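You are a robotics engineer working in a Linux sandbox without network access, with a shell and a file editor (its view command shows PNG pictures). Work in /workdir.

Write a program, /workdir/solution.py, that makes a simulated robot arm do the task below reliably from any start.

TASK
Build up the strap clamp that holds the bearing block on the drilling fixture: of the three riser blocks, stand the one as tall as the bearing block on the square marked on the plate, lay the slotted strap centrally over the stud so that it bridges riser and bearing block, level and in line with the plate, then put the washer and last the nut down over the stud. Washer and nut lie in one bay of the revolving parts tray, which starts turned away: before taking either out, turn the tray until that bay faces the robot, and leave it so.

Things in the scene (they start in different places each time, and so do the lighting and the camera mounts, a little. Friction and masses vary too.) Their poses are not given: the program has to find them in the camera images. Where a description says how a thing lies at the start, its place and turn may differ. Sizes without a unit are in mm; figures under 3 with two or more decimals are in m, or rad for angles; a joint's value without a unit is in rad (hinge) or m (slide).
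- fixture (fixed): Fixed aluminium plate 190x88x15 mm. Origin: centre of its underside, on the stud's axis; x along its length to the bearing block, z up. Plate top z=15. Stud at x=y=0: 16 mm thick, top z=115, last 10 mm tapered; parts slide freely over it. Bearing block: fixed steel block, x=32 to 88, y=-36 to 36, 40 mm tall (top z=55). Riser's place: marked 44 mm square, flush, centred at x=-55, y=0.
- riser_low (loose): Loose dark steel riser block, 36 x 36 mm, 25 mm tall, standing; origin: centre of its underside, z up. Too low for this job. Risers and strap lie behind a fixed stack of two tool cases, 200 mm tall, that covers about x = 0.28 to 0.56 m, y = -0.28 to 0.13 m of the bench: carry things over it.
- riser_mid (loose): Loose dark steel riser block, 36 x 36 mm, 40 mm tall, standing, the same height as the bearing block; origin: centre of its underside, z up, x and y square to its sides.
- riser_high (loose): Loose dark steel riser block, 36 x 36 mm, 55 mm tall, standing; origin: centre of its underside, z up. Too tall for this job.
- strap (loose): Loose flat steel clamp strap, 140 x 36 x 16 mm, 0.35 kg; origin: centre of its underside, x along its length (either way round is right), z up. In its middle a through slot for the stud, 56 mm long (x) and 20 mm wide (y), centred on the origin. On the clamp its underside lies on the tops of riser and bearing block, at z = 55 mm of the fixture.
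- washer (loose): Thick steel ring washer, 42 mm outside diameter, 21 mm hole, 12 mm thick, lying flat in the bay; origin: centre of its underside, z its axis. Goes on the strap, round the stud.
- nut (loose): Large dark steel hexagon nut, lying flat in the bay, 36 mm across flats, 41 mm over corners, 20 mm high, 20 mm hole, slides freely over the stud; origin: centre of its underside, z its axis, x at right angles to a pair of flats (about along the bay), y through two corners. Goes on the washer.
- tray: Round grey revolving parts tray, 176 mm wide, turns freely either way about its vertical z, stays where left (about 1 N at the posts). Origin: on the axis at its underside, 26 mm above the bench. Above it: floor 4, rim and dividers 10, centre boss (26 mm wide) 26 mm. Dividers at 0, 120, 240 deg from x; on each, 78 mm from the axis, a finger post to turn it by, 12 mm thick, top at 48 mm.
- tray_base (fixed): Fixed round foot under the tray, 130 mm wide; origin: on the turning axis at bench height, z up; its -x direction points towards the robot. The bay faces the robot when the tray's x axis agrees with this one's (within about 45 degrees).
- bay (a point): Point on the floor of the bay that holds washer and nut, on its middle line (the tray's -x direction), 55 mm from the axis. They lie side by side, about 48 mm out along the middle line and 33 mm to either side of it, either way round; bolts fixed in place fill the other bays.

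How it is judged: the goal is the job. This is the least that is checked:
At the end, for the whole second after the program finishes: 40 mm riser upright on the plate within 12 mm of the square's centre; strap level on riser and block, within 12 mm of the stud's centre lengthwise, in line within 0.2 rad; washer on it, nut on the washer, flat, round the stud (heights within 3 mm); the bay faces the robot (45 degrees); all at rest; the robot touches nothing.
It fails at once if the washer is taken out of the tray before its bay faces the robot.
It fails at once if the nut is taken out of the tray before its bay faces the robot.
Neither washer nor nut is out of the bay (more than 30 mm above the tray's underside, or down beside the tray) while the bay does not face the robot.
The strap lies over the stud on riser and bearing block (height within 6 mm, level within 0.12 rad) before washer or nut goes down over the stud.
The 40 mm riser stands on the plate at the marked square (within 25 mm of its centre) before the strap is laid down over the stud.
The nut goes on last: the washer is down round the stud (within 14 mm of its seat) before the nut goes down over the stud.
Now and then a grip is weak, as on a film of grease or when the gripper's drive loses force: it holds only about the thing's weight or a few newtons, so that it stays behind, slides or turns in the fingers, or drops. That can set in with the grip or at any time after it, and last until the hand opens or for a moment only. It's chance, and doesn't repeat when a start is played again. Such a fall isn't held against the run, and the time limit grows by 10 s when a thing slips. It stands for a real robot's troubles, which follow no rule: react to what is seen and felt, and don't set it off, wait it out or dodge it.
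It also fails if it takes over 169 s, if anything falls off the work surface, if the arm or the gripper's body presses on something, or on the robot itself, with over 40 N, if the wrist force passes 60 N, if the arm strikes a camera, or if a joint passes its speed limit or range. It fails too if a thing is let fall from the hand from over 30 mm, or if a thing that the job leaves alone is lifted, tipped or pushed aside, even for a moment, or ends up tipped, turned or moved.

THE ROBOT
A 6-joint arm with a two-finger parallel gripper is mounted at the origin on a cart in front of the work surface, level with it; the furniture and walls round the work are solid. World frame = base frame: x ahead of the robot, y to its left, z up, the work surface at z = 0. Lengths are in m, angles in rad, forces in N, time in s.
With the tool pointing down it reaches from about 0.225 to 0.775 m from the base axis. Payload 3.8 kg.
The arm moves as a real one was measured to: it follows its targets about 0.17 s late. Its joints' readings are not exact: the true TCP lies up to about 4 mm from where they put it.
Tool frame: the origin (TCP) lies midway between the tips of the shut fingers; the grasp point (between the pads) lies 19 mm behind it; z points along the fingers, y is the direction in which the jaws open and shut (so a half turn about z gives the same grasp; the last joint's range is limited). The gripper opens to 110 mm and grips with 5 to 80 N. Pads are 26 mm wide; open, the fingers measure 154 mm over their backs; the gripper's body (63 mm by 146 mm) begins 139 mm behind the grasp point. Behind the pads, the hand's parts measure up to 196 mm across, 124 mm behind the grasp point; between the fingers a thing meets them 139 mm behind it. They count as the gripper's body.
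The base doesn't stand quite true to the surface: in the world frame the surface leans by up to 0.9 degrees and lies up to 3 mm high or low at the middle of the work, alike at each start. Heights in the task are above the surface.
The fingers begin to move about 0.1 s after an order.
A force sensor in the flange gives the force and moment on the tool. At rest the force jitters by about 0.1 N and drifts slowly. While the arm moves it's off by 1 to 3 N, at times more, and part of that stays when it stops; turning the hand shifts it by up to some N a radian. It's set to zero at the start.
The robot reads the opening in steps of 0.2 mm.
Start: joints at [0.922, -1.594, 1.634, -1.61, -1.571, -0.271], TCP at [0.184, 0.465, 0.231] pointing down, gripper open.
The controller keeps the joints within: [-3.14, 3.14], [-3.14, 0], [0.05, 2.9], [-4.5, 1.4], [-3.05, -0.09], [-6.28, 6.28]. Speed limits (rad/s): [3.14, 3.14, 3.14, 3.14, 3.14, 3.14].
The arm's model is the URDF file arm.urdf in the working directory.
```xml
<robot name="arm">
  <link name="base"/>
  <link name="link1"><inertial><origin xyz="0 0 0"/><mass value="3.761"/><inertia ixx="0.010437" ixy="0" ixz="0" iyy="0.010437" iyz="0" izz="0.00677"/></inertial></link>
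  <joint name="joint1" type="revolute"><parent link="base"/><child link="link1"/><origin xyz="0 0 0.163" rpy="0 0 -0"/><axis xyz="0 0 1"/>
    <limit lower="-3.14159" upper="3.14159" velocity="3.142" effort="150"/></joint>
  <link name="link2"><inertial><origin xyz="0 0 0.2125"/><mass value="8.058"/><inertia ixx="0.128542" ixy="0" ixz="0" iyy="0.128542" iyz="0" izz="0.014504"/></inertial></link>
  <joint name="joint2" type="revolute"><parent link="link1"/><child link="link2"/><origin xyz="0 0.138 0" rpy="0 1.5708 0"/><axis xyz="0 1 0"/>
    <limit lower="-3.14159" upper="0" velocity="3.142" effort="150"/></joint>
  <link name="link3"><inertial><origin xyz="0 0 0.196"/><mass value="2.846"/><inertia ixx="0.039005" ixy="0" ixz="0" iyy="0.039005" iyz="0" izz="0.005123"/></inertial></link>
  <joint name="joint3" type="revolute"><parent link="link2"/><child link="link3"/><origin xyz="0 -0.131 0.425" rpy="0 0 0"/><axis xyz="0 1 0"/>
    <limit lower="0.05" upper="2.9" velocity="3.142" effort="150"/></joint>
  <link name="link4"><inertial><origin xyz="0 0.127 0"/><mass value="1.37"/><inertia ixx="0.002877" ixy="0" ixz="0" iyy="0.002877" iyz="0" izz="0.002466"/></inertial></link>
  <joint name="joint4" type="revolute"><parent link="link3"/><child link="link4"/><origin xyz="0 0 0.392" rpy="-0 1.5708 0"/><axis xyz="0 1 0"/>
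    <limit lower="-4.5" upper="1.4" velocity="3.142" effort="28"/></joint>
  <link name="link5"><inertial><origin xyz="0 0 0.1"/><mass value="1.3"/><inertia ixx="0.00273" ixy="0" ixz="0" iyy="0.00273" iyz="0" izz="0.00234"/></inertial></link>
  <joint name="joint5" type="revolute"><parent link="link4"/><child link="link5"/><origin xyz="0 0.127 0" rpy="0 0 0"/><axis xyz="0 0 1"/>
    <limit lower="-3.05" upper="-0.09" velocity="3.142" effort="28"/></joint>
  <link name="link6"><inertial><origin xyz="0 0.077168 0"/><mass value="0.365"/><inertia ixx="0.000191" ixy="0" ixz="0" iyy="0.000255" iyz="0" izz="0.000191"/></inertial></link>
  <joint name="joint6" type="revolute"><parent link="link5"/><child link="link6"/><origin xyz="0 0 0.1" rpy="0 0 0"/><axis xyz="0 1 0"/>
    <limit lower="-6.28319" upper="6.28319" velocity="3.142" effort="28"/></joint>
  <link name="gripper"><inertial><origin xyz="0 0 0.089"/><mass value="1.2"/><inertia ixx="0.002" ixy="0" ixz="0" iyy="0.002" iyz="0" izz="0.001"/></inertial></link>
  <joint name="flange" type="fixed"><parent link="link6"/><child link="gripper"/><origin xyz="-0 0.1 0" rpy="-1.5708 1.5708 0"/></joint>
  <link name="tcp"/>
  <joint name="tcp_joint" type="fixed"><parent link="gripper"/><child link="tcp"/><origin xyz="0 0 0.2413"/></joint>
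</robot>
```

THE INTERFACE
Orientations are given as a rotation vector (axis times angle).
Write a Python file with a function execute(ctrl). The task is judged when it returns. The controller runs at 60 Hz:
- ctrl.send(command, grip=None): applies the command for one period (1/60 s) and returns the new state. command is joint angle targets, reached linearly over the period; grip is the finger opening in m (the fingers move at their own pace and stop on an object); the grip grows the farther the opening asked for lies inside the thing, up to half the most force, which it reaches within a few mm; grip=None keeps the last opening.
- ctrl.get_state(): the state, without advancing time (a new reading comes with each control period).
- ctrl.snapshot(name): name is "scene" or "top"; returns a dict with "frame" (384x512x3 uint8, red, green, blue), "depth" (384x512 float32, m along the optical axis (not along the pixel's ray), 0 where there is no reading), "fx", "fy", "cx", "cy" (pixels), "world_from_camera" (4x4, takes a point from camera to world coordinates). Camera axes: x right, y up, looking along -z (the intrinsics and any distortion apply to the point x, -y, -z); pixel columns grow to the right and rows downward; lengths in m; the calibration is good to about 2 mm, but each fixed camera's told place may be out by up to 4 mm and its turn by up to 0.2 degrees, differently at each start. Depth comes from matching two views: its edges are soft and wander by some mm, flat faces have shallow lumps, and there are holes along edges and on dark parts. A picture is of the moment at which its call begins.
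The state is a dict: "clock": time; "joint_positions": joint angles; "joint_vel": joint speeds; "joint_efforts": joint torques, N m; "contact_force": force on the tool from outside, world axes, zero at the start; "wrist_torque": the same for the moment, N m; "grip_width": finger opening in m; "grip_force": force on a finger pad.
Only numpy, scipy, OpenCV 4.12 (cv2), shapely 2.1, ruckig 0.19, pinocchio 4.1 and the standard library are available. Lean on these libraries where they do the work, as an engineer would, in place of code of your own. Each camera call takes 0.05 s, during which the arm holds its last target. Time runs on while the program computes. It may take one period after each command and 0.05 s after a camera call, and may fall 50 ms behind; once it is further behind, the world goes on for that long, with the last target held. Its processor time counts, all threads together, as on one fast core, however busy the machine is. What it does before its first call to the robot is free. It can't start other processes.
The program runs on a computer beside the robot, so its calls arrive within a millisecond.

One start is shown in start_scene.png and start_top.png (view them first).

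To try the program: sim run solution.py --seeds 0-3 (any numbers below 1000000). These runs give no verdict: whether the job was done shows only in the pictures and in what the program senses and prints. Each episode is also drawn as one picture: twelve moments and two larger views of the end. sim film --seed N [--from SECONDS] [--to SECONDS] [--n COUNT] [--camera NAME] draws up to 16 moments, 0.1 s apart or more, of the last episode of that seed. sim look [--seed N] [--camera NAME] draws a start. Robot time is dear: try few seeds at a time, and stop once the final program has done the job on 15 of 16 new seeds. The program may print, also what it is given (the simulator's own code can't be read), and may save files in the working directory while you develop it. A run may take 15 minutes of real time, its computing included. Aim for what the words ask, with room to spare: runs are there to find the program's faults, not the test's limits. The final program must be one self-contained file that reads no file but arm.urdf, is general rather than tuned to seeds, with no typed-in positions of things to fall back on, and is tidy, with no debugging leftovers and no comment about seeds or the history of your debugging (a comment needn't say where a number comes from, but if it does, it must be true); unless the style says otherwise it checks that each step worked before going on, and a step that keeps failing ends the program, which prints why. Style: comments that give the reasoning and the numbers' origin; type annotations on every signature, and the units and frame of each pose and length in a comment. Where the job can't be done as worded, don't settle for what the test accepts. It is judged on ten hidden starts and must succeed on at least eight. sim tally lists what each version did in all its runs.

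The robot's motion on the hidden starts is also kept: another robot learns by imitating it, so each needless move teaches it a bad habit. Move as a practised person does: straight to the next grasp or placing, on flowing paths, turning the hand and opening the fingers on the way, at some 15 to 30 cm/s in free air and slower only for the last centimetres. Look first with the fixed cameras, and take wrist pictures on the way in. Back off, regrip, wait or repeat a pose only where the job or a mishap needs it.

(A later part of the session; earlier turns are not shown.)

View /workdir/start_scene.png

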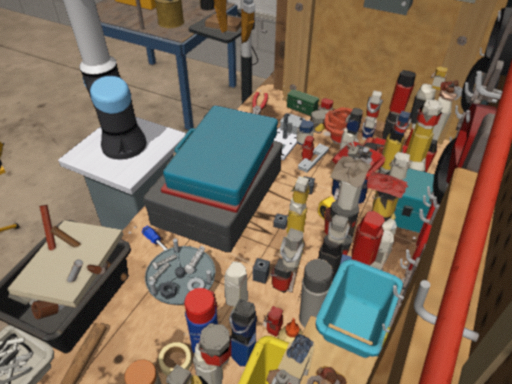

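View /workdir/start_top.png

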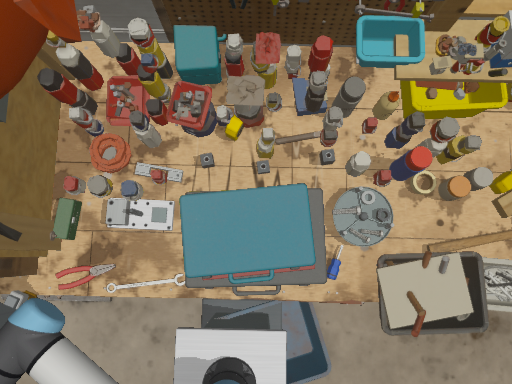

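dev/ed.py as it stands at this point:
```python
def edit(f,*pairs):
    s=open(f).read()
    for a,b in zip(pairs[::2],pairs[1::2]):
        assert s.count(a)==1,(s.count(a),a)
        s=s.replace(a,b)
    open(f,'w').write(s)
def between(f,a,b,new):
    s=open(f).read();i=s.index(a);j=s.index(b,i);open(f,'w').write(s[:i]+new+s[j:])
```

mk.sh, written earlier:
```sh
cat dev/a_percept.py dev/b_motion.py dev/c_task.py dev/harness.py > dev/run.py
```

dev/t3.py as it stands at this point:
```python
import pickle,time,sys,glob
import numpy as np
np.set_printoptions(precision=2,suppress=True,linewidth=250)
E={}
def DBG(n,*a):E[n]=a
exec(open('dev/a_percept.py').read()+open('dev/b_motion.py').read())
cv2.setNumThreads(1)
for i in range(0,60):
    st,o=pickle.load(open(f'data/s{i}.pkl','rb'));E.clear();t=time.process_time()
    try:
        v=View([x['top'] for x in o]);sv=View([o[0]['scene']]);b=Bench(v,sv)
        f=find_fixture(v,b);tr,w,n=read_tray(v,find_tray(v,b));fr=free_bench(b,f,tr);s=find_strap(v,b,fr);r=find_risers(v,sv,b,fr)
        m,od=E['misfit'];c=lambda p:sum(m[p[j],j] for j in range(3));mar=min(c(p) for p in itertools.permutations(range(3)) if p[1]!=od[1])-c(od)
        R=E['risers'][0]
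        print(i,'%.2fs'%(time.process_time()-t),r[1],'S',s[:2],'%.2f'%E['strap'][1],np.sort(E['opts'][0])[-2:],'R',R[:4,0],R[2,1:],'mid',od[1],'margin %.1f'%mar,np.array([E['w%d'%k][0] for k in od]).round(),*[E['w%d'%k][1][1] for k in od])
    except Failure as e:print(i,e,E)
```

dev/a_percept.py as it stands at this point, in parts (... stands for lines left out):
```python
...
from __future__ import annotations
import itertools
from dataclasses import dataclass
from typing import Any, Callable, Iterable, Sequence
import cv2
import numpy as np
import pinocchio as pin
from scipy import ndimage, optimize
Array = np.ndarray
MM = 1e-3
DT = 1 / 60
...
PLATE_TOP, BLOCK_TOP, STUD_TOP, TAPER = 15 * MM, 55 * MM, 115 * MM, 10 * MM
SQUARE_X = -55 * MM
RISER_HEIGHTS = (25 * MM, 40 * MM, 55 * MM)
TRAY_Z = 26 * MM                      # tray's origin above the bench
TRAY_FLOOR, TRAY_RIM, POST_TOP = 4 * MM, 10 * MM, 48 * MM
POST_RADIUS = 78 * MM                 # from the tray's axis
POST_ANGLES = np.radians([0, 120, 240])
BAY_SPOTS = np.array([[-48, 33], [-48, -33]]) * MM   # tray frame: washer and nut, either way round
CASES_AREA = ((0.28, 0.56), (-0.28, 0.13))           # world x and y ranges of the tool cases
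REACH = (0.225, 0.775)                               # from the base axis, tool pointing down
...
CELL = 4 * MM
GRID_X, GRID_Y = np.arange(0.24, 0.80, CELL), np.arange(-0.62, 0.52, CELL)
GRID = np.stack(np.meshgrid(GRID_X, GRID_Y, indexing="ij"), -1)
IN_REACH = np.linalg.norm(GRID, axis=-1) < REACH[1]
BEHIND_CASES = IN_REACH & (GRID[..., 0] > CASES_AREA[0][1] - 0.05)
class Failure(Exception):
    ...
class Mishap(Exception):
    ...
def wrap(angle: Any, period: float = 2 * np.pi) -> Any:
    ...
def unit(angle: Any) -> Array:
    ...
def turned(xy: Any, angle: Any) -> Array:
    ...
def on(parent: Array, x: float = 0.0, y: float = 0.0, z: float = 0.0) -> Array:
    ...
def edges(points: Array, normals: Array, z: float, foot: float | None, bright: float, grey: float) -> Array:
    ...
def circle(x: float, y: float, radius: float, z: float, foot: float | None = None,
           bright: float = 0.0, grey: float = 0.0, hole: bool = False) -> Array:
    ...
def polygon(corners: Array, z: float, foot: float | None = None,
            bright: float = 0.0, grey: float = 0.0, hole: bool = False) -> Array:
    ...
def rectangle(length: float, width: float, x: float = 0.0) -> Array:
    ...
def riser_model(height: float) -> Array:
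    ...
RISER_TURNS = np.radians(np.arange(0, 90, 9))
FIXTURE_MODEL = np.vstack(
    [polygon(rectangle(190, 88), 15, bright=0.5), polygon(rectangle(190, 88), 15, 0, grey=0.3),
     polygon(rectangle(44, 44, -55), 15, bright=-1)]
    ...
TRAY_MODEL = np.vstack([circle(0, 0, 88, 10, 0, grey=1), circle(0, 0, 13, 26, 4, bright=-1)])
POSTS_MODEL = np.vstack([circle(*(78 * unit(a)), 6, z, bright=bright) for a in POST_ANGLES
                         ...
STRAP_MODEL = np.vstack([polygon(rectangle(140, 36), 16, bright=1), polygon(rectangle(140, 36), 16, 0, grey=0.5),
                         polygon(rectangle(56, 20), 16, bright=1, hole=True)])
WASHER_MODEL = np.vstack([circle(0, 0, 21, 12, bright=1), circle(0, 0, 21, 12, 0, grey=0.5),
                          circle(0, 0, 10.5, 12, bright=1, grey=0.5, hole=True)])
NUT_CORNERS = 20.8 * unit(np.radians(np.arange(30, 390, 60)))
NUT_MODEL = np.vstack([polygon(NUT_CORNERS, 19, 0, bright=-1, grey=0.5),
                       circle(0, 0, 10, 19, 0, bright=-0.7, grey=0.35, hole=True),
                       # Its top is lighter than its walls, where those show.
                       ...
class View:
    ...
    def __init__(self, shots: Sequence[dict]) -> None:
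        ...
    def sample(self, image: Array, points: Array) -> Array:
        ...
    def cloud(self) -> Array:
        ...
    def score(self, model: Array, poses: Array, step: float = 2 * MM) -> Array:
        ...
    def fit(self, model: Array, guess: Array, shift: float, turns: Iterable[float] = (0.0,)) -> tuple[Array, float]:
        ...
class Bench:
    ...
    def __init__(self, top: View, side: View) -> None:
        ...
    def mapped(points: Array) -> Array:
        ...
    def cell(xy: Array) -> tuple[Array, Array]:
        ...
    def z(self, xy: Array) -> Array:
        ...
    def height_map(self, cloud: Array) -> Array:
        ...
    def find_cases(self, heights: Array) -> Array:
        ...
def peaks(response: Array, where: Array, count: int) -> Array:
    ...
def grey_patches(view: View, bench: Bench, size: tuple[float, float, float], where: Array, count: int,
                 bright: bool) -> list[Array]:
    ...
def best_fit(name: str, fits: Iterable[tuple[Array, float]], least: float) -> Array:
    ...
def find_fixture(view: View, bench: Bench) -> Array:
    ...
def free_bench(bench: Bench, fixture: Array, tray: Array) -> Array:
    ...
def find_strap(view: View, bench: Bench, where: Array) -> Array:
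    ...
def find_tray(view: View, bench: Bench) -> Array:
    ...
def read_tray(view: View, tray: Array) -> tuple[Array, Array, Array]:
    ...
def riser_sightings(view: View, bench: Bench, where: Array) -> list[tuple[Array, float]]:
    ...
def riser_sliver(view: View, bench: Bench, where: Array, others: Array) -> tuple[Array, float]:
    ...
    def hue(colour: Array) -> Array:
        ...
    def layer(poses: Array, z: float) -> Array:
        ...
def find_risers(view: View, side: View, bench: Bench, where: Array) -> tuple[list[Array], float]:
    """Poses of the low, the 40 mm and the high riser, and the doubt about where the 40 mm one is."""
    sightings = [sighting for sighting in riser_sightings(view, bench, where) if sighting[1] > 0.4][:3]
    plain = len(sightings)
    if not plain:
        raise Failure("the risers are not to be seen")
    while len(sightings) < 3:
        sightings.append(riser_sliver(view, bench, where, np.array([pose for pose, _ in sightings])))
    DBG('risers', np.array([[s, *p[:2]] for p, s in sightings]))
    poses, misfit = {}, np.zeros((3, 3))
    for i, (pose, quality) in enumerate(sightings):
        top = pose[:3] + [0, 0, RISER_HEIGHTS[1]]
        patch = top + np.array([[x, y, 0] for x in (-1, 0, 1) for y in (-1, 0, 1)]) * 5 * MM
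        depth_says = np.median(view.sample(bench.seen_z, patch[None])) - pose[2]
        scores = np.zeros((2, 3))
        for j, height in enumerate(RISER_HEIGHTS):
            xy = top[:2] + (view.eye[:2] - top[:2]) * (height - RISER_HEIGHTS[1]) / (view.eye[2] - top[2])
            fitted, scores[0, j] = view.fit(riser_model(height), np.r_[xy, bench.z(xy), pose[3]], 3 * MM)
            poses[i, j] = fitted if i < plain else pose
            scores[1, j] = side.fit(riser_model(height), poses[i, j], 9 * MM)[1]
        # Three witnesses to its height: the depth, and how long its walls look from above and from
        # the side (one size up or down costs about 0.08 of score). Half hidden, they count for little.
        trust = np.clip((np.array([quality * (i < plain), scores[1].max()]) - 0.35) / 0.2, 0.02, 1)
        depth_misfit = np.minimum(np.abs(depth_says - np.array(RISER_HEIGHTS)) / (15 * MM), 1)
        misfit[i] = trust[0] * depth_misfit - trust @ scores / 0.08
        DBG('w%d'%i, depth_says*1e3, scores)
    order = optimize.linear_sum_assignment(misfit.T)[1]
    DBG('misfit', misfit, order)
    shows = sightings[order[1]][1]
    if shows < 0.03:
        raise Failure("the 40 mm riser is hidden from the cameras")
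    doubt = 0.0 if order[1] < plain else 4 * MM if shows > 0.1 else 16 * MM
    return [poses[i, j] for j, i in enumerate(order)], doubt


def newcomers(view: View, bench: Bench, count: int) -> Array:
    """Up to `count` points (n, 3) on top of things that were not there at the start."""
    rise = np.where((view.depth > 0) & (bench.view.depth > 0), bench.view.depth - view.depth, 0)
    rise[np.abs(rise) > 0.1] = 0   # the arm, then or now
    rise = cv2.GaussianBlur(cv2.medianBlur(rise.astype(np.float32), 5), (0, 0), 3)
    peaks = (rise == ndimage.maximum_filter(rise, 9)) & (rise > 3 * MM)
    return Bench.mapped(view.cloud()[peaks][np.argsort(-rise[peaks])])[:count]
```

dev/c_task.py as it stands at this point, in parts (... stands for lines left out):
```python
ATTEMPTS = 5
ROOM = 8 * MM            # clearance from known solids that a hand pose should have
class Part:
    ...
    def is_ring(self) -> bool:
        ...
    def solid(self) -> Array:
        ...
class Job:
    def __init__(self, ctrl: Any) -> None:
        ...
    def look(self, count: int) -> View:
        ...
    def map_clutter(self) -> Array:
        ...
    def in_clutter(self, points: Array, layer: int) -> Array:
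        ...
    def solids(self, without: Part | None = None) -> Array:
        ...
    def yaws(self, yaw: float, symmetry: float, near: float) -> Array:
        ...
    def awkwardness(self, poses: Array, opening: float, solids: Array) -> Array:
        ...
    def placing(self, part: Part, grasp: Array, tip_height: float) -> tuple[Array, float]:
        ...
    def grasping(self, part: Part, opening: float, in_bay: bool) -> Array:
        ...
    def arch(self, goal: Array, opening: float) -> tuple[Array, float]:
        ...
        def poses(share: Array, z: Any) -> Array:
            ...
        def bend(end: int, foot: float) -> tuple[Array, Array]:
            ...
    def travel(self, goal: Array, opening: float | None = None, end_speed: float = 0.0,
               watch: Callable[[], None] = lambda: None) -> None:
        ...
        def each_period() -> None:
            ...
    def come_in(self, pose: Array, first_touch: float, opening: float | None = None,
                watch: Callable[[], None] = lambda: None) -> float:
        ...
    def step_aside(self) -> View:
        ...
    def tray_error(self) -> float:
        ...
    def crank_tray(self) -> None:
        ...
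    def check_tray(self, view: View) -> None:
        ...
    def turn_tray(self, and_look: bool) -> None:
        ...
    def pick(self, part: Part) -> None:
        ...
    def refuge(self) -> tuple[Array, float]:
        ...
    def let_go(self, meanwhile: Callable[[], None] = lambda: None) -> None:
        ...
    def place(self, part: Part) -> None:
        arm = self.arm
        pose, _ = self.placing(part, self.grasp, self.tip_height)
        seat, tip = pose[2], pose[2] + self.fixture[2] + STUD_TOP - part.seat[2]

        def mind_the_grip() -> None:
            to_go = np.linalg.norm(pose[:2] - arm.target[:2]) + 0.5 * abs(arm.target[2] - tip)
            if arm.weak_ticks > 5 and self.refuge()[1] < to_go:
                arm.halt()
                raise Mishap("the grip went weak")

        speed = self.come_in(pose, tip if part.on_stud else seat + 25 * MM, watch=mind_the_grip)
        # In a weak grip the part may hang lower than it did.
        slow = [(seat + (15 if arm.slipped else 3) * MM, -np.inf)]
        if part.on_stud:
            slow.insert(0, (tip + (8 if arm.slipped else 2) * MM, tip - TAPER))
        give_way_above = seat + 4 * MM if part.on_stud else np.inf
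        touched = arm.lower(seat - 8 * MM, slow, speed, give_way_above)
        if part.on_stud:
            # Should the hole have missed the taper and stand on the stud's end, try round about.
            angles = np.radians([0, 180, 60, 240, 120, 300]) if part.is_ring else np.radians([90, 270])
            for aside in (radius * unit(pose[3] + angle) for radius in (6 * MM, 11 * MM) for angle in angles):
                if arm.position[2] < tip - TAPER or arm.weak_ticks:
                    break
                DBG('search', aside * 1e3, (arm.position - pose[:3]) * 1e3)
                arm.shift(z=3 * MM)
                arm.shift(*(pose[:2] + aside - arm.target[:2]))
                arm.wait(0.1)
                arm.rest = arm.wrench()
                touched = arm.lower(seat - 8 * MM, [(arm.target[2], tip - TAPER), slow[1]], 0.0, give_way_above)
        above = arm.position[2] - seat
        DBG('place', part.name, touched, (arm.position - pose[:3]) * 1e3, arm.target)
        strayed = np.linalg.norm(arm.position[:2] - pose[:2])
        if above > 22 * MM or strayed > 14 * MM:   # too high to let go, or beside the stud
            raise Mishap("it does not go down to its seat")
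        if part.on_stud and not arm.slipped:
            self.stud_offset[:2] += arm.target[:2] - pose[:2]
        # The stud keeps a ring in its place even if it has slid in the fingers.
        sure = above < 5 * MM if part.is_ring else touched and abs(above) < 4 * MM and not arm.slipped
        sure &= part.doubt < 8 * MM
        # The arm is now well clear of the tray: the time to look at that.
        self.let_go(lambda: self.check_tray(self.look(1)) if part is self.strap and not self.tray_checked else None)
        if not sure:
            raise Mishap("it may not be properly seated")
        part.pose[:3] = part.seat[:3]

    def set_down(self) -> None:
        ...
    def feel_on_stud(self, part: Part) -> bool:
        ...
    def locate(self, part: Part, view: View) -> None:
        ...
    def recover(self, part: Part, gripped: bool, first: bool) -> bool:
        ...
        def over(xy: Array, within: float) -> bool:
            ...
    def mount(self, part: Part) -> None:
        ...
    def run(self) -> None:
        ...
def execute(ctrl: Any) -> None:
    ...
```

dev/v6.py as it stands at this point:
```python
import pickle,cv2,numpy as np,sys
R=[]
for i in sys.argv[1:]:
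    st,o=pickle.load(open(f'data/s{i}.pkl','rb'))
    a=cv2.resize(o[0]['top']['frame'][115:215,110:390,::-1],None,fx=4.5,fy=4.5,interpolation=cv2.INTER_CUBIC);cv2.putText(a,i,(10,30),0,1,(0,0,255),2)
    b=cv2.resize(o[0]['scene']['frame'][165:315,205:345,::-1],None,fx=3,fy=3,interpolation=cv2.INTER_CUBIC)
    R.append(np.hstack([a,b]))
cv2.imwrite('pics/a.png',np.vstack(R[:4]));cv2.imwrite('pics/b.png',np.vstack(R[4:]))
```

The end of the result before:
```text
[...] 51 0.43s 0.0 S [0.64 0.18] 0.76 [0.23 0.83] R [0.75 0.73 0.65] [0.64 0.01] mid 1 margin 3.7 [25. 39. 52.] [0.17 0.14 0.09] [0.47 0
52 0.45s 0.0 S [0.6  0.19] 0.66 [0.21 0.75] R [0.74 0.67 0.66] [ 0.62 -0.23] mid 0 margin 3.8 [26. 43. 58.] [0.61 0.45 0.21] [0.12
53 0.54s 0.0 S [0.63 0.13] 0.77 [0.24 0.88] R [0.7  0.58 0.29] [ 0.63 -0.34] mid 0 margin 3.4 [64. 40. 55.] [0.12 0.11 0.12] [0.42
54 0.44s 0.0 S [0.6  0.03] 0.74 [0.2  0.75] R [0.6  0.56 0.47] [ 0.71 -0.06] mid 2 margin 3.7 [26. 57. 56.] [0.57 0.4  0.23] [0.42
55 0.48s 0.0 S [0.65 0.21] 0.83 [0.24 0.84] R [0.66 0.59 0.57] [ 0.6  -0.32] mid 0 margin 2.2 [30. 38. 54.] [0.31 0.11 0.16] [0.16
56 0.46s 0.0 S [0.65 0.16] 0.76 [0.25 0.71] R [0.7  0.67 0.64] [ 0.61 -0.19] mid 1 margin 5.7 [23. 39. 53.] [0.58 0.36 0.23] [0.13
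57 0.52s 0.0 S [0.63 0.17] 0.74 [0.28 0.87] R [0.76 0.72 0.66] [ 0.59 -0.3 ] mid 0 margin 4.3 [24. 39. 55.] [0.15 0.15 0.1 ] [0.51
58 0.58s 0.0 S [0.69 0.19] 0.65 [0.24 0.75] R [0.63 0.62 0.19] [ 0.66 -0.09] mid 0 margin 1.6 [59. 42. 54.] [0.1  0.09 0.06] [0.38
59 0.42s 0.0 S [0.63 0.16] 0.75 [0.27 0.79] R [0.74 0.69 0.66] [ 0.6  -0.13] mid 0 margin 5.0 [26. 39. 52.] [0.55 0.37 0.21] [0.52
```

```bash
cd /workdir; python3 - <<'E'
import sys;sys.path.insert(0,'dev')
from ed import *
between('dev/a_percept.py','    shows = sightings[order[1]][1]','def newcomers(','''    if sightings[order[1]][1] < 0.1:   # the bottles' own grey edges score up to that
        raise Failure("the 40 mm riser is hidden from the cameras")
    return [poses[i, j] for j, i in enumerate(order)], 0.0 if order[1] < plain else 4 * MM


''')
edit('dev/c_task.py','''        sure &= part.doubt < 8 * MM
''','')
E
sh dev/mk.sh; sim run dev/run.py --seeds 13,19,24,25,31 | grep -v -e printed
```

```text
seed 13: ran (46.18 s, 0.42 s of it while the program computed)
  peaks (forces smoothed over 0.04 s; joint_speed as a share of its limit): {'wrist_N': 9.62, 'joint_speed': 0.39}
    0.0 risers [[ 0.695  0.613 -0.133]
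     [ 0.56   0.595 -0.339]
     [ 0.493  0.718 -0.059]]
    8.8 crank -2.265 [-1.442 -2.257] 80.363 0.056
    15.9 place riser True [0.219 0.092 0.711] [ 0.478  0.256  0.026 -4.78   0.   ]
    23.1 place strap True [0.128 0.05  0.473] [ 0.482  0.311  0.057 -4.78   0.   ]
    23.2 tray error -0.049
    27.8 rim 0.007
    33.8 place washer True [0.245 0.074 0.116] [ 0.482  0.311  0.076 -3.75   0.   ]
    43.8 place nut True [0.197 0.042 0.704] [ 0.482  0.311  0.09  -4.152  0.   ]
    weak at []
    data/run_20481243.pkl
seed 19: ran (48.93 s, 0.58 s of it while the program computed)
  peaks (forces smoothed over 0.04 s; joint_speed as a share of its limit): {'wrist_N': 10.14, 'joint_speed': 0.43}
    0.0 risers [[ 0.718  0.649 -0.255]
     [ 0.604  0.597 -0.301]
     [ 0.354  0.656 -0.08 ]]
    9.3 crank -2.809 [-1.796 -7.601] 83.806 0.129
    17.0 place riser True [ 0.203  0.129 -0.327] [ 0.42   0.279  0.025 -4.846  0.   ]
    25.1 place strap True [ 1.09  -0.129 -0.084] [ 0.429  0.334  0.057 -4.846  0.   ]
    25.3 tray error -0.138
    29.9 rim 0.513
    36.2 place washer True [ 0.963  2.155 -1.074] [ 0.429  0.336  0.075 -3.862  0.   ]
    46.5 place nut True [ 0.28   0.112 -0.462] [ 0.429  0.336  0.089 -3.984  0.   ]
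    weak at []
    data/run_20486779.pkl
seed 24: ran (46.58 s, 0.35 s of it while the program computed)
  peaks (forces smoothed over 0.04 s; joint_speed as a share of its limit): {'wrist_N': 22.35, 'joint_speed': 0.48}
    0.0 risers [[ 0.733  0.618 -0.233]
     [ 0.706  0.597 -0.128]
     [ 0.681  0.636  0.143]]
    9.8 crank -2.903 [ 3.867 -7.736] 72.384 0.12
    16.8 place riser True [ 0.158  0.121 -1.133] [ 0.444  0.276  0.025 -4.707  0.   ]
    23.1 place strap True [ 1.474  0.1   -0.047] [ 0.444  0.331  0.058 -4.707  0.   ]
    23.3 tray error 0.221
    27.9 rim 0.764
    34.0 place washer True [ 0.791  1.255 -1.673] [ 0.445  0.332  0.075 -4.303  0.   ]
    44.1 place nut True [ 0.262  0.144 -1.217] [ 0.445  0.332  0.089 -4.56   0.   ]
    weak at []
    data/run_20485360.pkl
seed 25: ran (49.17 s, 0.83 s of it while the program computed)
  peaks (forces smoothed over 0.04 s; joint_speed as a share of its limit): {'wrist_N': 11.54, 'joint_speed': 0.42}
    0.0 risers [[ 0.583  0.649 -0.247]
     [ 0.553  0.641 -0.149]
     [ 0.438  0.659 -0.064]]
    9.6 crank -2.682 [ 2.591 -1.568] 80.533 0.049
    17.0 place riser True [0.233 0.112 0.94 ] [ 0.424  0.275  0.026 -4.749  0.   ]
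    25.2 place strap True [ 2.756 -0.058  0.543] [ 0.428  0.33   0.057 -4.749  0.   ]
    25.4 tray error -0.099
    30.2 rim -0.66
    36.4 place washer True [0.771 2.445 0.671] [ 0.429  0.333  0.075 -3.924  0.   ]
    46.8 place nut True [0.327 0.175 1.145] [ 0.429  0.333  0.089 -4.373  0.   ]
    weak at []
    data/run_20488798.pkl
seed 31: ran (44.93 s, 0.41 s of it while the program computed)
  peaks (forces smoothed over 0.04 s; joint_speed as a share of its limit): {'wrist_N': 12.07, 'joint_speed': 0.48}
    0.0 risers [[ 0.693  0.608  0.025]
     [ 0.681  0.66  -0.055]
     [ 0.625  0.639 -0.208]]
    8.9 crank 2.773 [-3.262 -4.012] 83.258 0.065
    16.1 place riser True [ 0.314  0.078 -0.004] [0.43  0.207 0.026 1.561 0.   ]
    22.5 place strap True [0.247 0.07  0.316] [0.431 0.262 0.058 1.561 0.   ]
    22.7 tray error 0.155
    27.1 rim 0.392
    32.9 place washer True [ 0.213  0.059 -1.236] [0.431 0.262 0.076 1.937 0.   ]
    42.5 place nut True [ 0.35   0.079 -0.925] [0.431 0.262 0.089 2.23  0.   ]
    weak at []
    data/run_20526179.pkl
seed 13 drawn, picture: /workdir/pics/film_93_13.png
seed 19 drawn, picture: /workdir/pics/film_93_19.png
seed 24 drawn, picture: /workdir/pics/film_93_24.png
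seed 25 drawn, picture: /workdir/pics/film_93_25.png
seed 31 drawn, picture: /workdir/pics/film_93_31.png
5 run
```

```bash
cd /workdir; cat > dev/t6.py <<'E'
import pickle,numpy as np
np.set_printoptions(precision=0,suppress=True,linewidth=200)
def DBG(*a):pass
exec(open('dev/a_percept.py').read()+open('dev/b_motion.py').read())
A=[]
for i in range(60):
    st,o=pickle.load(open(f'data/s{i}.pkl','rb'))
    v=View([x['top'] for x in o]);b=Bench(v,View([o[0]['scene']]));t=read_tray(v,find_tray(v,b))[0];f=find_fixture(v,b)
    A.append([np.degrees(t[3])%360,np.degrees(np.arctan2(t[1],t[0])),t[0]*1e3,t[1]*1e3,np.degrees(f[3])])
A=np.array(A);print(np.sort(A[:,0]));print(np.sort((A[:,0]-A[:,1])%360));print(np.sort(A[:,1]));print(A.min(0),A.max(0));print(np.round(np.corrcoef(A.T)*100))
E
OMP_NUM_THREADS=1 python3 dev/t6.py; python3 - <<'E'
import pickle,numpy as np
l,p,e=pickle.load(open('/workdir/data/run_20485360.pkl','rb'))
F=np.array([x[2]['contact_force'] for x in l]);t=np.array([x[2]['clock'] for x in l]);n=np.linalg.norm(F,axis=1)
for i in np.nonzero(n>13)[0][::3]:print(round(t[i],2),F[i].round(1),l[i][2]['grip_width'])
E
```

View /workdir/pics/film_93_24.png

```text
[ 75.  76.  81.  82.  86.  88.  90.  92.  94.  94.  94.  95.  95.  96.  99. 104. 104. 104. 106. 106. 108. 111. 112. 113. 115. 119. 119. 123. 123. 123. 128. 131. 133. 140. 146. 148. 150. 151. 153.
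 156. 159. 160. 161. 161. 163. 167. 171. 178. 180. 183. 185. 186. 189. 195. 196. 197. 202. 203. 204. 206.]
[117. 118. 118. 120. 124. 125. 128. 129. 130. 132. 134. 135. 135. 136. 137. 144. 144. 146. 146. 146. 149. 151. 153. 153. 154. 156. 157. 159. 161. 162. 166. 166. 172. 183. 184. 185. 187. 189. 191.
 195. 198. 199. 200. 201. 201. 204. 209. 220. 221. 223. 224. 226. 226. 230. 237. 238. 240. 241. 243. 245.]
[-43. -43. -43. -43. -42. -42. -42. -42. -42. -42. -42. -41. -41. -41. -40. -40. -40. -40. -40. -40. -40. -40. -40. -39. -39. -39. -39. -39. -39. -39. -38. -38. -38. -38. -38. -38. -38. -38. -38.
 -38. -38. -38. -38. -38. -38. -38. -37. -37. -37. -37. -37. -37. -37. -36. -36. -36. -35. -34. -34. -34.]
[  75.  -43.  467. -451.   82.] [ 206.  -34.  543. -365.   98.]
[[100.   7.   9.   3.  -7.]
 [  7. 100.  71.  91. -10.]
 [  9.  71. 100.  36.   7.]
 [  3.  91.  36. 100. -17.]
 [ -7. -10.   7. -17. 100.]]
5.95 [13.7 -6.3  0.2] 0.01825
7.07 [12.5  3.  -2.8] 0.00825
7.12 [12.8  1.9 -4.2] 0.00825
7.17 [15.1  1.7 -5.5] 0.00825
7.22 [15.4  1.1 -4.9] 0.00825
7.27 [15.9  1.1 -5.4] 0.00825
7.32 [17.4  0.4 -7.7] 0.00825
7.37 [17.4 -0.9 -7.5] 0.00825
7.42 [17.7 -1.6 -7.6] 0.00825
7.47 [18.5 -2.9 -8.3] 0.00825
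7.52 [18.7 -3.9 -8.4] 0.00825
7.57 [19.6 -6.5 -8.3] 0.00825
7.62 [19.8 -6.1 -9.1] 0.00825
7.67 [20.5 -7.8 -9. ] 0.00825
7.72 [19.9 -8.8 -9.7] 0.00825
7.77 [ 19.6  -9.7 -10.1] 0.00825
7.82 [ 17.9 -11.5  -9.1] 0.00825
7.87 [ 17.2 -13.2  -7.8] 0.00825
7.92 [ 17.1 -14.4  -6.5] 0.00825
7.97 [ 15.2 -15.   -5.6] 0.00825
8.02 [ 14.8 -15.4  -4.3] 0.00825
8.07 [ 13.3 -16.2  -4.2] 0.00825
8.12 [ 12.3 -16.8  -3.9] 0.00825
8.17 [  9.8 -17.2  -3.8] 0.00825
8.22 [  9.4 -17.7  -3.2] 0.00825
8.27 [  7.8 -19.1  -2.9] 0.00825
8.32 [  6.8 -18.9  -1.9] 0.00825
8.37 [  5.6 -19.2  -1.8] 0.00825
8.42 [  5.2 -20.   -1.7] 0.00825
8.47 [  3.5 -19.   -0.4] 0.00825
8.52 [  1.8 -19.5   0.6] 0.00825
8.57 [  0.8 -19.1   0.9] 0.00825
8.62 [ -0.3 -18.6   1.7] 0.00825
8.67 [ -0.7 -18.1   2.8] 0.00825
8.72 [ -1.8 -17.8   3.6] 0.00825
8.77 [ -2.5 -18.4   4.3] 0.00825
8.82 [ -3.1 -17.8   5. ] 0.00825
8.87 [ -3.6 -16.7   5.5] 0.00825
8.92 [ -5.4 -15.9   5.2] 0.00825
8.97 [ -5.5 -14.2   5.1] 0.00825
9.02 [ -5.8 -14.4   5.5] 0.00825
9.07 [ -6.1 -12.2   5.7] 0.00825
9.12 [ -6.  -11.2   6.2] 0.00825
9.17 [ -6.7 -10.1   5.8] 0.00825
```

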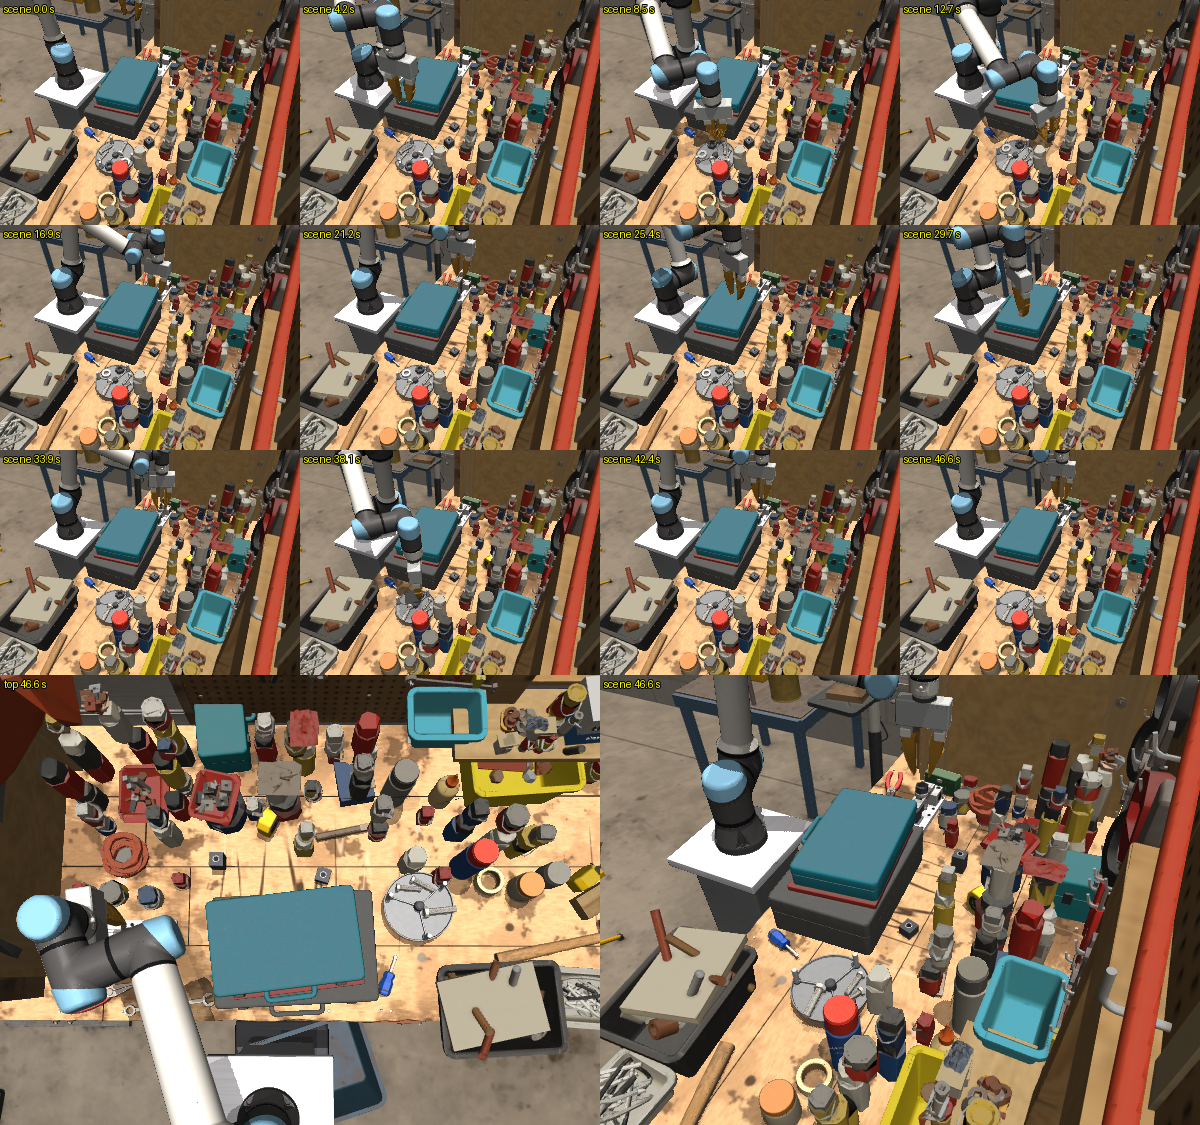

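```bash
cd /workdir; cat > dev/cr.py <<'E'
import pickle,numpy as np,pinocchio as pin,sys
np.set_printoptions(precision=1,suppress=True,linewidth=200)
l,p,e=pickle.load(open(sys.argv[1],'rb'))
m=pin.buildModelFromUrdf('arm.urdf');d=m.createData();f=m.getFrameId('tcp')
def fk(q):pin.framesForwardKinematics(m,d,np.array(q));return d.oMf[f].copy()
for q,g,s in l[::8]:
    if float(sys.argv[2])<s['clock']<float(sys.argv[3]):
        T=fk(s['joint_positions']);M=s['wrist_torque'];w=np.array([-M[1]/.3,M[0]/.3,0])
        print('%.2f'%s['clock'],T.translation*1e3,'F',T.rotation.T@s['contact_force'],'fromM',T.rotation.T@w,'Mz %.2f'%M[2],'%.1f %.1f'%(s['grip_width']*1e3,s['grip_force']))
E
python3 dev/cr.py data/run_20485360.pkl 5.3 10; echo;python3 dev/cr.py data/run_20486779.pkl 5.3 9.5
```

```text
5.38 [ 492.5 -440.8   78.1] F [0.7 2.8 0.3] fromM [-0.1  0.1 -0. ] Mz 0.08 38.0 0.0
5.52 [ 492.6 -440.9   68.8] F [ 0.8  2.2 -0.1] fromM [-0.1  0.1 -0. ] Mz 0.07 38.0 0.0
5.65 [ 492.6 -440.9   63.3] F [ 0.8  2.4 -0.2] fromM [-0.1  0.1 -0. ] Mz 0.09 38.0 0.0
5.78 [ 492.6 -440.9   60.5] F [ 0.3  2.5 -0.3] fromM [-0.1  0.  -0. ] Mz 0.07 38.0 0.0
5.92 [ 492.6 -440.9   59.7] F [ 0.7  2.3 -0.4] fromM [-0.1  0.1 -0. ] Mz 0.06 29.0 0.0
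6.05 [ 492.6 -441.    59.7] F [ 0.1  1.8 -2.1] fromM [ 0.1 -0.7 -0. ] Mz 0.08 8.2 40.0
6.18 [ 492.6 -441.    59.8] F [-0.3  3.1 -0.8] fromM [-0.1  0.8  0. ] Mz 0.09 8.2 40.0
6.32 [ 491.6 -440.6   59.8] F [ 0.6  3.3 -0.5] fromM [0.4 1.2 0. ] Mz 0.08 8.2 40.0
6.45 [ 489.  -439.3   59.7] F [2.2 3.6 0.4] fromM [1.7 1.5 0. ] Mz 0.05 8.2 40.0
6.58 [ 484.7 -437.    59.7] F [4.2 4.8 0. ] fromM [3.4 1.9 0. ] Mz 0.06 8.2 40.0
6.72 [ 479.2 -433.4   59.6] F [5.4 5.2 0.3] fromM [5.2 2.5 0. ] Mz 0.05 8.2 40.0
6.85 [ 472.9 -428.3   59.6] F [7.1 5.2 2.2] fromM [7.2 3.1 0. ] Mz 0.01 8.2 40.0
6.98 [ 466.3 -421.5   59.5] F [9.  5.4 2.1] fromM [9.4 3.7 0. ] Mz -0.01 8.2 40.0
7.12 [ 460.1 -412.8   59.4] F [11.2  6.5  4.2] fromM [12.1  4.6  0. ] Mz -0.04 8.2 40.0
7.25 [ 454.8 -402.4   59.3] F [13.3  6.7  5.8] fromM [14.6  5.1  0.1] Mz -0.05 8.2 40.0
7.38 [ 451.1 -390.5   59.2] F [16.3  8.1  7.7] fromM [17.3  5.6  0.1] Mz -0.04 8.2 40.0
7.52 [ 449.4 -377.7   59.1] F [17.6  7.3  8.5] fromM [18.9  5.9  0.1] Mz -0.04 8.2 40.0
7.65 [ 450.2 -364.5   59. ] F [19.5  7.7  9. ] fromM [21.1  6.3  0.1] Mz -0.05 8.2 40.0
7.78 [ 453.4 -351.4   58.8] F [20.2  6.7  9.4] fromM [21.7  6.2  0.1] Mz -0.03 8.2 40.0
7.92 [ 459.  -339.3   58.8] F [20.9  7.7  6.6] fromM [21.6  6.4  0.1] Mz -0.07 8.2 40.0
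8.05 [ 466.7 -328.4   58.6] F [19.9  7.1  3.6] fromM [20.6  6.3  0.1] Mz -0.04 8.2 40.0
8.18 [ 475.9 -319.3   58.5] F [19.6  7.4  3.1] fromM [20.1  6.4  0.1] Mz -0.05 8.2 40.0
8.32 [ 486.2 -312.1   58.4] F [18.8  7.1  2. ] fromM [19.8  6.3  0.1] Mz -0.05 8.2 40.0
8.45 [ 497.  -307.    58.3] F [19.3  6.8  0.9] fromM [20.1  6.5  0.1] Mz -0.06 8.2 40.0
8.58 [ 507.7 -303.9   58.3] F [18.3  6.7 -1.8] fromM [19.5  6.5  0.1] Mz -0.07 8.2 40.0
8.72 [ 517.7 -302.6   58.3] F [16.7  6.5 -3.5] fromM [18.4  6.5  0.1] Mz -0.10 8.2 40.0
8.85 [ 526.5 -302.6   58.3] F [16.   6.1 -5.1] fromM [16.7  6.4  0.1] Mz -0.07 8.2 40.0
8.98 [ 533.9 -303.4   58.4] F [13.5  6.8 -5.7] fromM [15.2  6.2  0.1] Mz -0.10 8.2 40.0
9.12 [ 539.6 -304.6   58.4] F [11.3  5.8 -6.2] fromM [12.6  5.8  0.1] Mz -0.11 8.2 40.0
9.25 [ 543.4 -305.8   58.5] F [ 8.5  5.3 -5.2] fromM [9.3 5.2 0. ] Mz -0.12 8.2 40.0
9.38 [ 545.2 -306.6   58.5] F [ 4.9  5.4 -5.4] fromM [5.2 4.5 0. ] Mz -0.13 8.2 40.0
9.52 [ 545.7 -306.9   58.6] F [ 2.5  4.5 -4.5] fromM [2.4 3.9 0. ] Mz -0.13 8.2 40.0
9.65 [ 545.9 -306.8   58.5] F [ 0.4  0.8 -0.1] fromM [-0.1  0.4 -0. ] Mz 0.01 12.0 0.2
9.78 [ 546.  -306.7   58.3] F [0.7 0.7 0.2] fromM [0.1 0.  0. ] Mz 0.01 20.2 0.0
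9.92 [ 546.  -306.6   58.9] F [-0.1  0.2  0.8] fromM [ 0.1 -0.  -0. ] Mz 0.00 22.0 0.0

5.35 [ 432.7 -304.9   60.7] F [-1.  -0.2 -0.1] fromM [-0.  -0.1 -0. ] Mz -0.00 38.0 0.0
5.48 [ 432.7 -305.    60. ] F [-1.2 -0.3 -0.1] fromM [-0.  0. -0.] Mz 0.00 29.0 0.0
5.62 [ 432.8 -304.9   59.8] F [-0.7  0.4 -0.3] fromM [0.6 0.5 0. ] Mz 0.01 8.0 40.0
5.75 [ 432.8 -304.8   59.8] F [-0.7 -0.3 -0.5] fromM [ 0.8 -0.2  0. ] Mz 0.01 8.0 40.0
5.88 [ 433.7 -304.3   59.8] F [-0.8 -1.5  0.6] fromM [-0.5 -0.9  0. ] Mz 0.01 8.0 40.0
6.02 [ 436.2 -302.9   59.8] F [-3.2 -1.   2.9] fromM [-2.4 -0.9  0. ] Mz 0.03 8.0 40.0
6.15 [ 440.7 -300.9   59.8] F [-3.7 -1.7  2.8] fromM [-3.  -0.8  0. ] Mz 0.05 8.0 40.0
6.28 [ 447.  -298.5   59.8] F [-3.  -1.4  1.9] fromM [-2.4 -0.5  0. ] Mz 0.07 8.0 40.0
6.42 [ 455.  -296.2   59.7] F [-3.4 -1.   1.9] fromM [-2.6 -0.2  0. ] Mz 0.10 8.0 40.0
6.55 [ 464.6 -294.6   59.7] F [-2.7 -1.1  0.4] fromM [-2.5  0.3  0. ] Mz 0.13 8.0 40.0
6.68 [ 475.5 -294.1   59.7] F [-2.4  0.9  1.1] fromM [-1.8  0.7  0. ] Mz 0.15 8.0 40.0
6.82 [ 487.4 -295.2   59.8] F [-1.3  0.8 -0.1] fromM [-0.8  1.3  0. ] Mz 0.19 8.0 40.0
6.95 [ 499.7 -298.3   59.8] F [ 0.2  1.2 -0.1] fromM [-0.1  1.4  0. ] Mz 0.19 8.0 40.0
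7.08 [ 511.9 -303.4   59.9] F [ 0.3  0.5 -1.4] fromM [1.1 1.4 0. ] Mz 0.20 8.0 40.0
7.22 [ 523.5 -310.7   59.9] F [ 1.7  1.  -1. ] fromM [2.6 1.4 0. ] Mz 0.21 8.0 40.0
7.35 [ 533.8 -319.9   60. ] F [ 2.3  0.3 -1.5] fromM [3.8 1.4 0. ] Mz 0.20 8.0 40.0
7.48 [ 542.5 -330.7   60.1] F [ 3.8  1.1 -1.2] fromM [5.1 1.4 0. ] Mz 0.19 8.0 40.0
7.62 [ 549.2 -342.6   60.2] F [ 5.6  1.4 -0.3] fromM [6.9 1.1 0. ] Mz 0.20 8.0 40.0
7.75 [ 553.8 -355.    60.3] F [6.4 0.9 0.6] fromM [8.4 0.9 0. ] Mz 0.19 8.0 40.0
7.88 [ 556.4 -367.5   60.4] F [ 7.7  0.6 -0.7] fromM [9.6 0.9 0. ] Mz 0.20 8.0 40.0
8.02 [ 557.  -379.5   60.5] F [ 8.5  0.8 -1.5] fromM [9.9 0.9 0. ] Mz 0.20 8.0 40.0
8.15 [ 556.1 -390.4   60.6] F [ 7.9  0.4 -1.5] fromM [9.5 0.9 0. ] Mz 0.20 8.0 40.0
8.28 [ 554.2 -400.    60.7] F [ 7.4  1.1 -1.8] fromM [8.9 1.1 0. ] Mz 0.21 8.0 40.0
8.42 [ 551.6 -408.    60.7] F [ 5.8  1.5 -1.8] fromM [7.6 1.3 0. ] Mz 0.23 8.0 40.0
8.55 [ 549.1 -414.2   60.8] F [ 5.1  0.6 -2.1] fromM [6.2 1.4 0. ] Mz 0.19 8.0 40.0
8.68 [ 547.  -418.5   60.8] F [ 3.2  1.9 -2.7] fromM [4.  1.7 0. ] Mz 0.21 8.0 40.0
8.82 [ 545.7 -420.9   60.8] F [ 0.6  1.4 -2.8] fromM [1.9 1.9 0. ] Mz 0.21 8.0 40.0
8.95 [ 545.3 -421.7   60.9] F [-0.9  1.3 -2.8] fromM [0.2 2.1 0. ] Mz 0.21 8.0 40.0
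9.08 [ 545.4 -421.8   60.9] F [ 0.5  1.1 -1.2] fromM [1.8 1.5 0. ] Mz 0.10 9.2 13.4
9.22 [ 545.3 -421.5   60.5] F [-1.2  0.   0.5] fromM [0.1 0.1 0. ] Mz 0.01 17.2 0.0
9.35 [ 545.3 -421.4   60.6] F [-1.1  0.2  0.7] fromM [ 0.1  0.1 -0. ] Mz 0.01 21.8 0.0
9.48 [ 545.2 -421.3   64.4] F [-0.8 -0.2  1.8] fromM [ 0.1  0.1 -0. ] Mz 0.02 22.0 0.0
```

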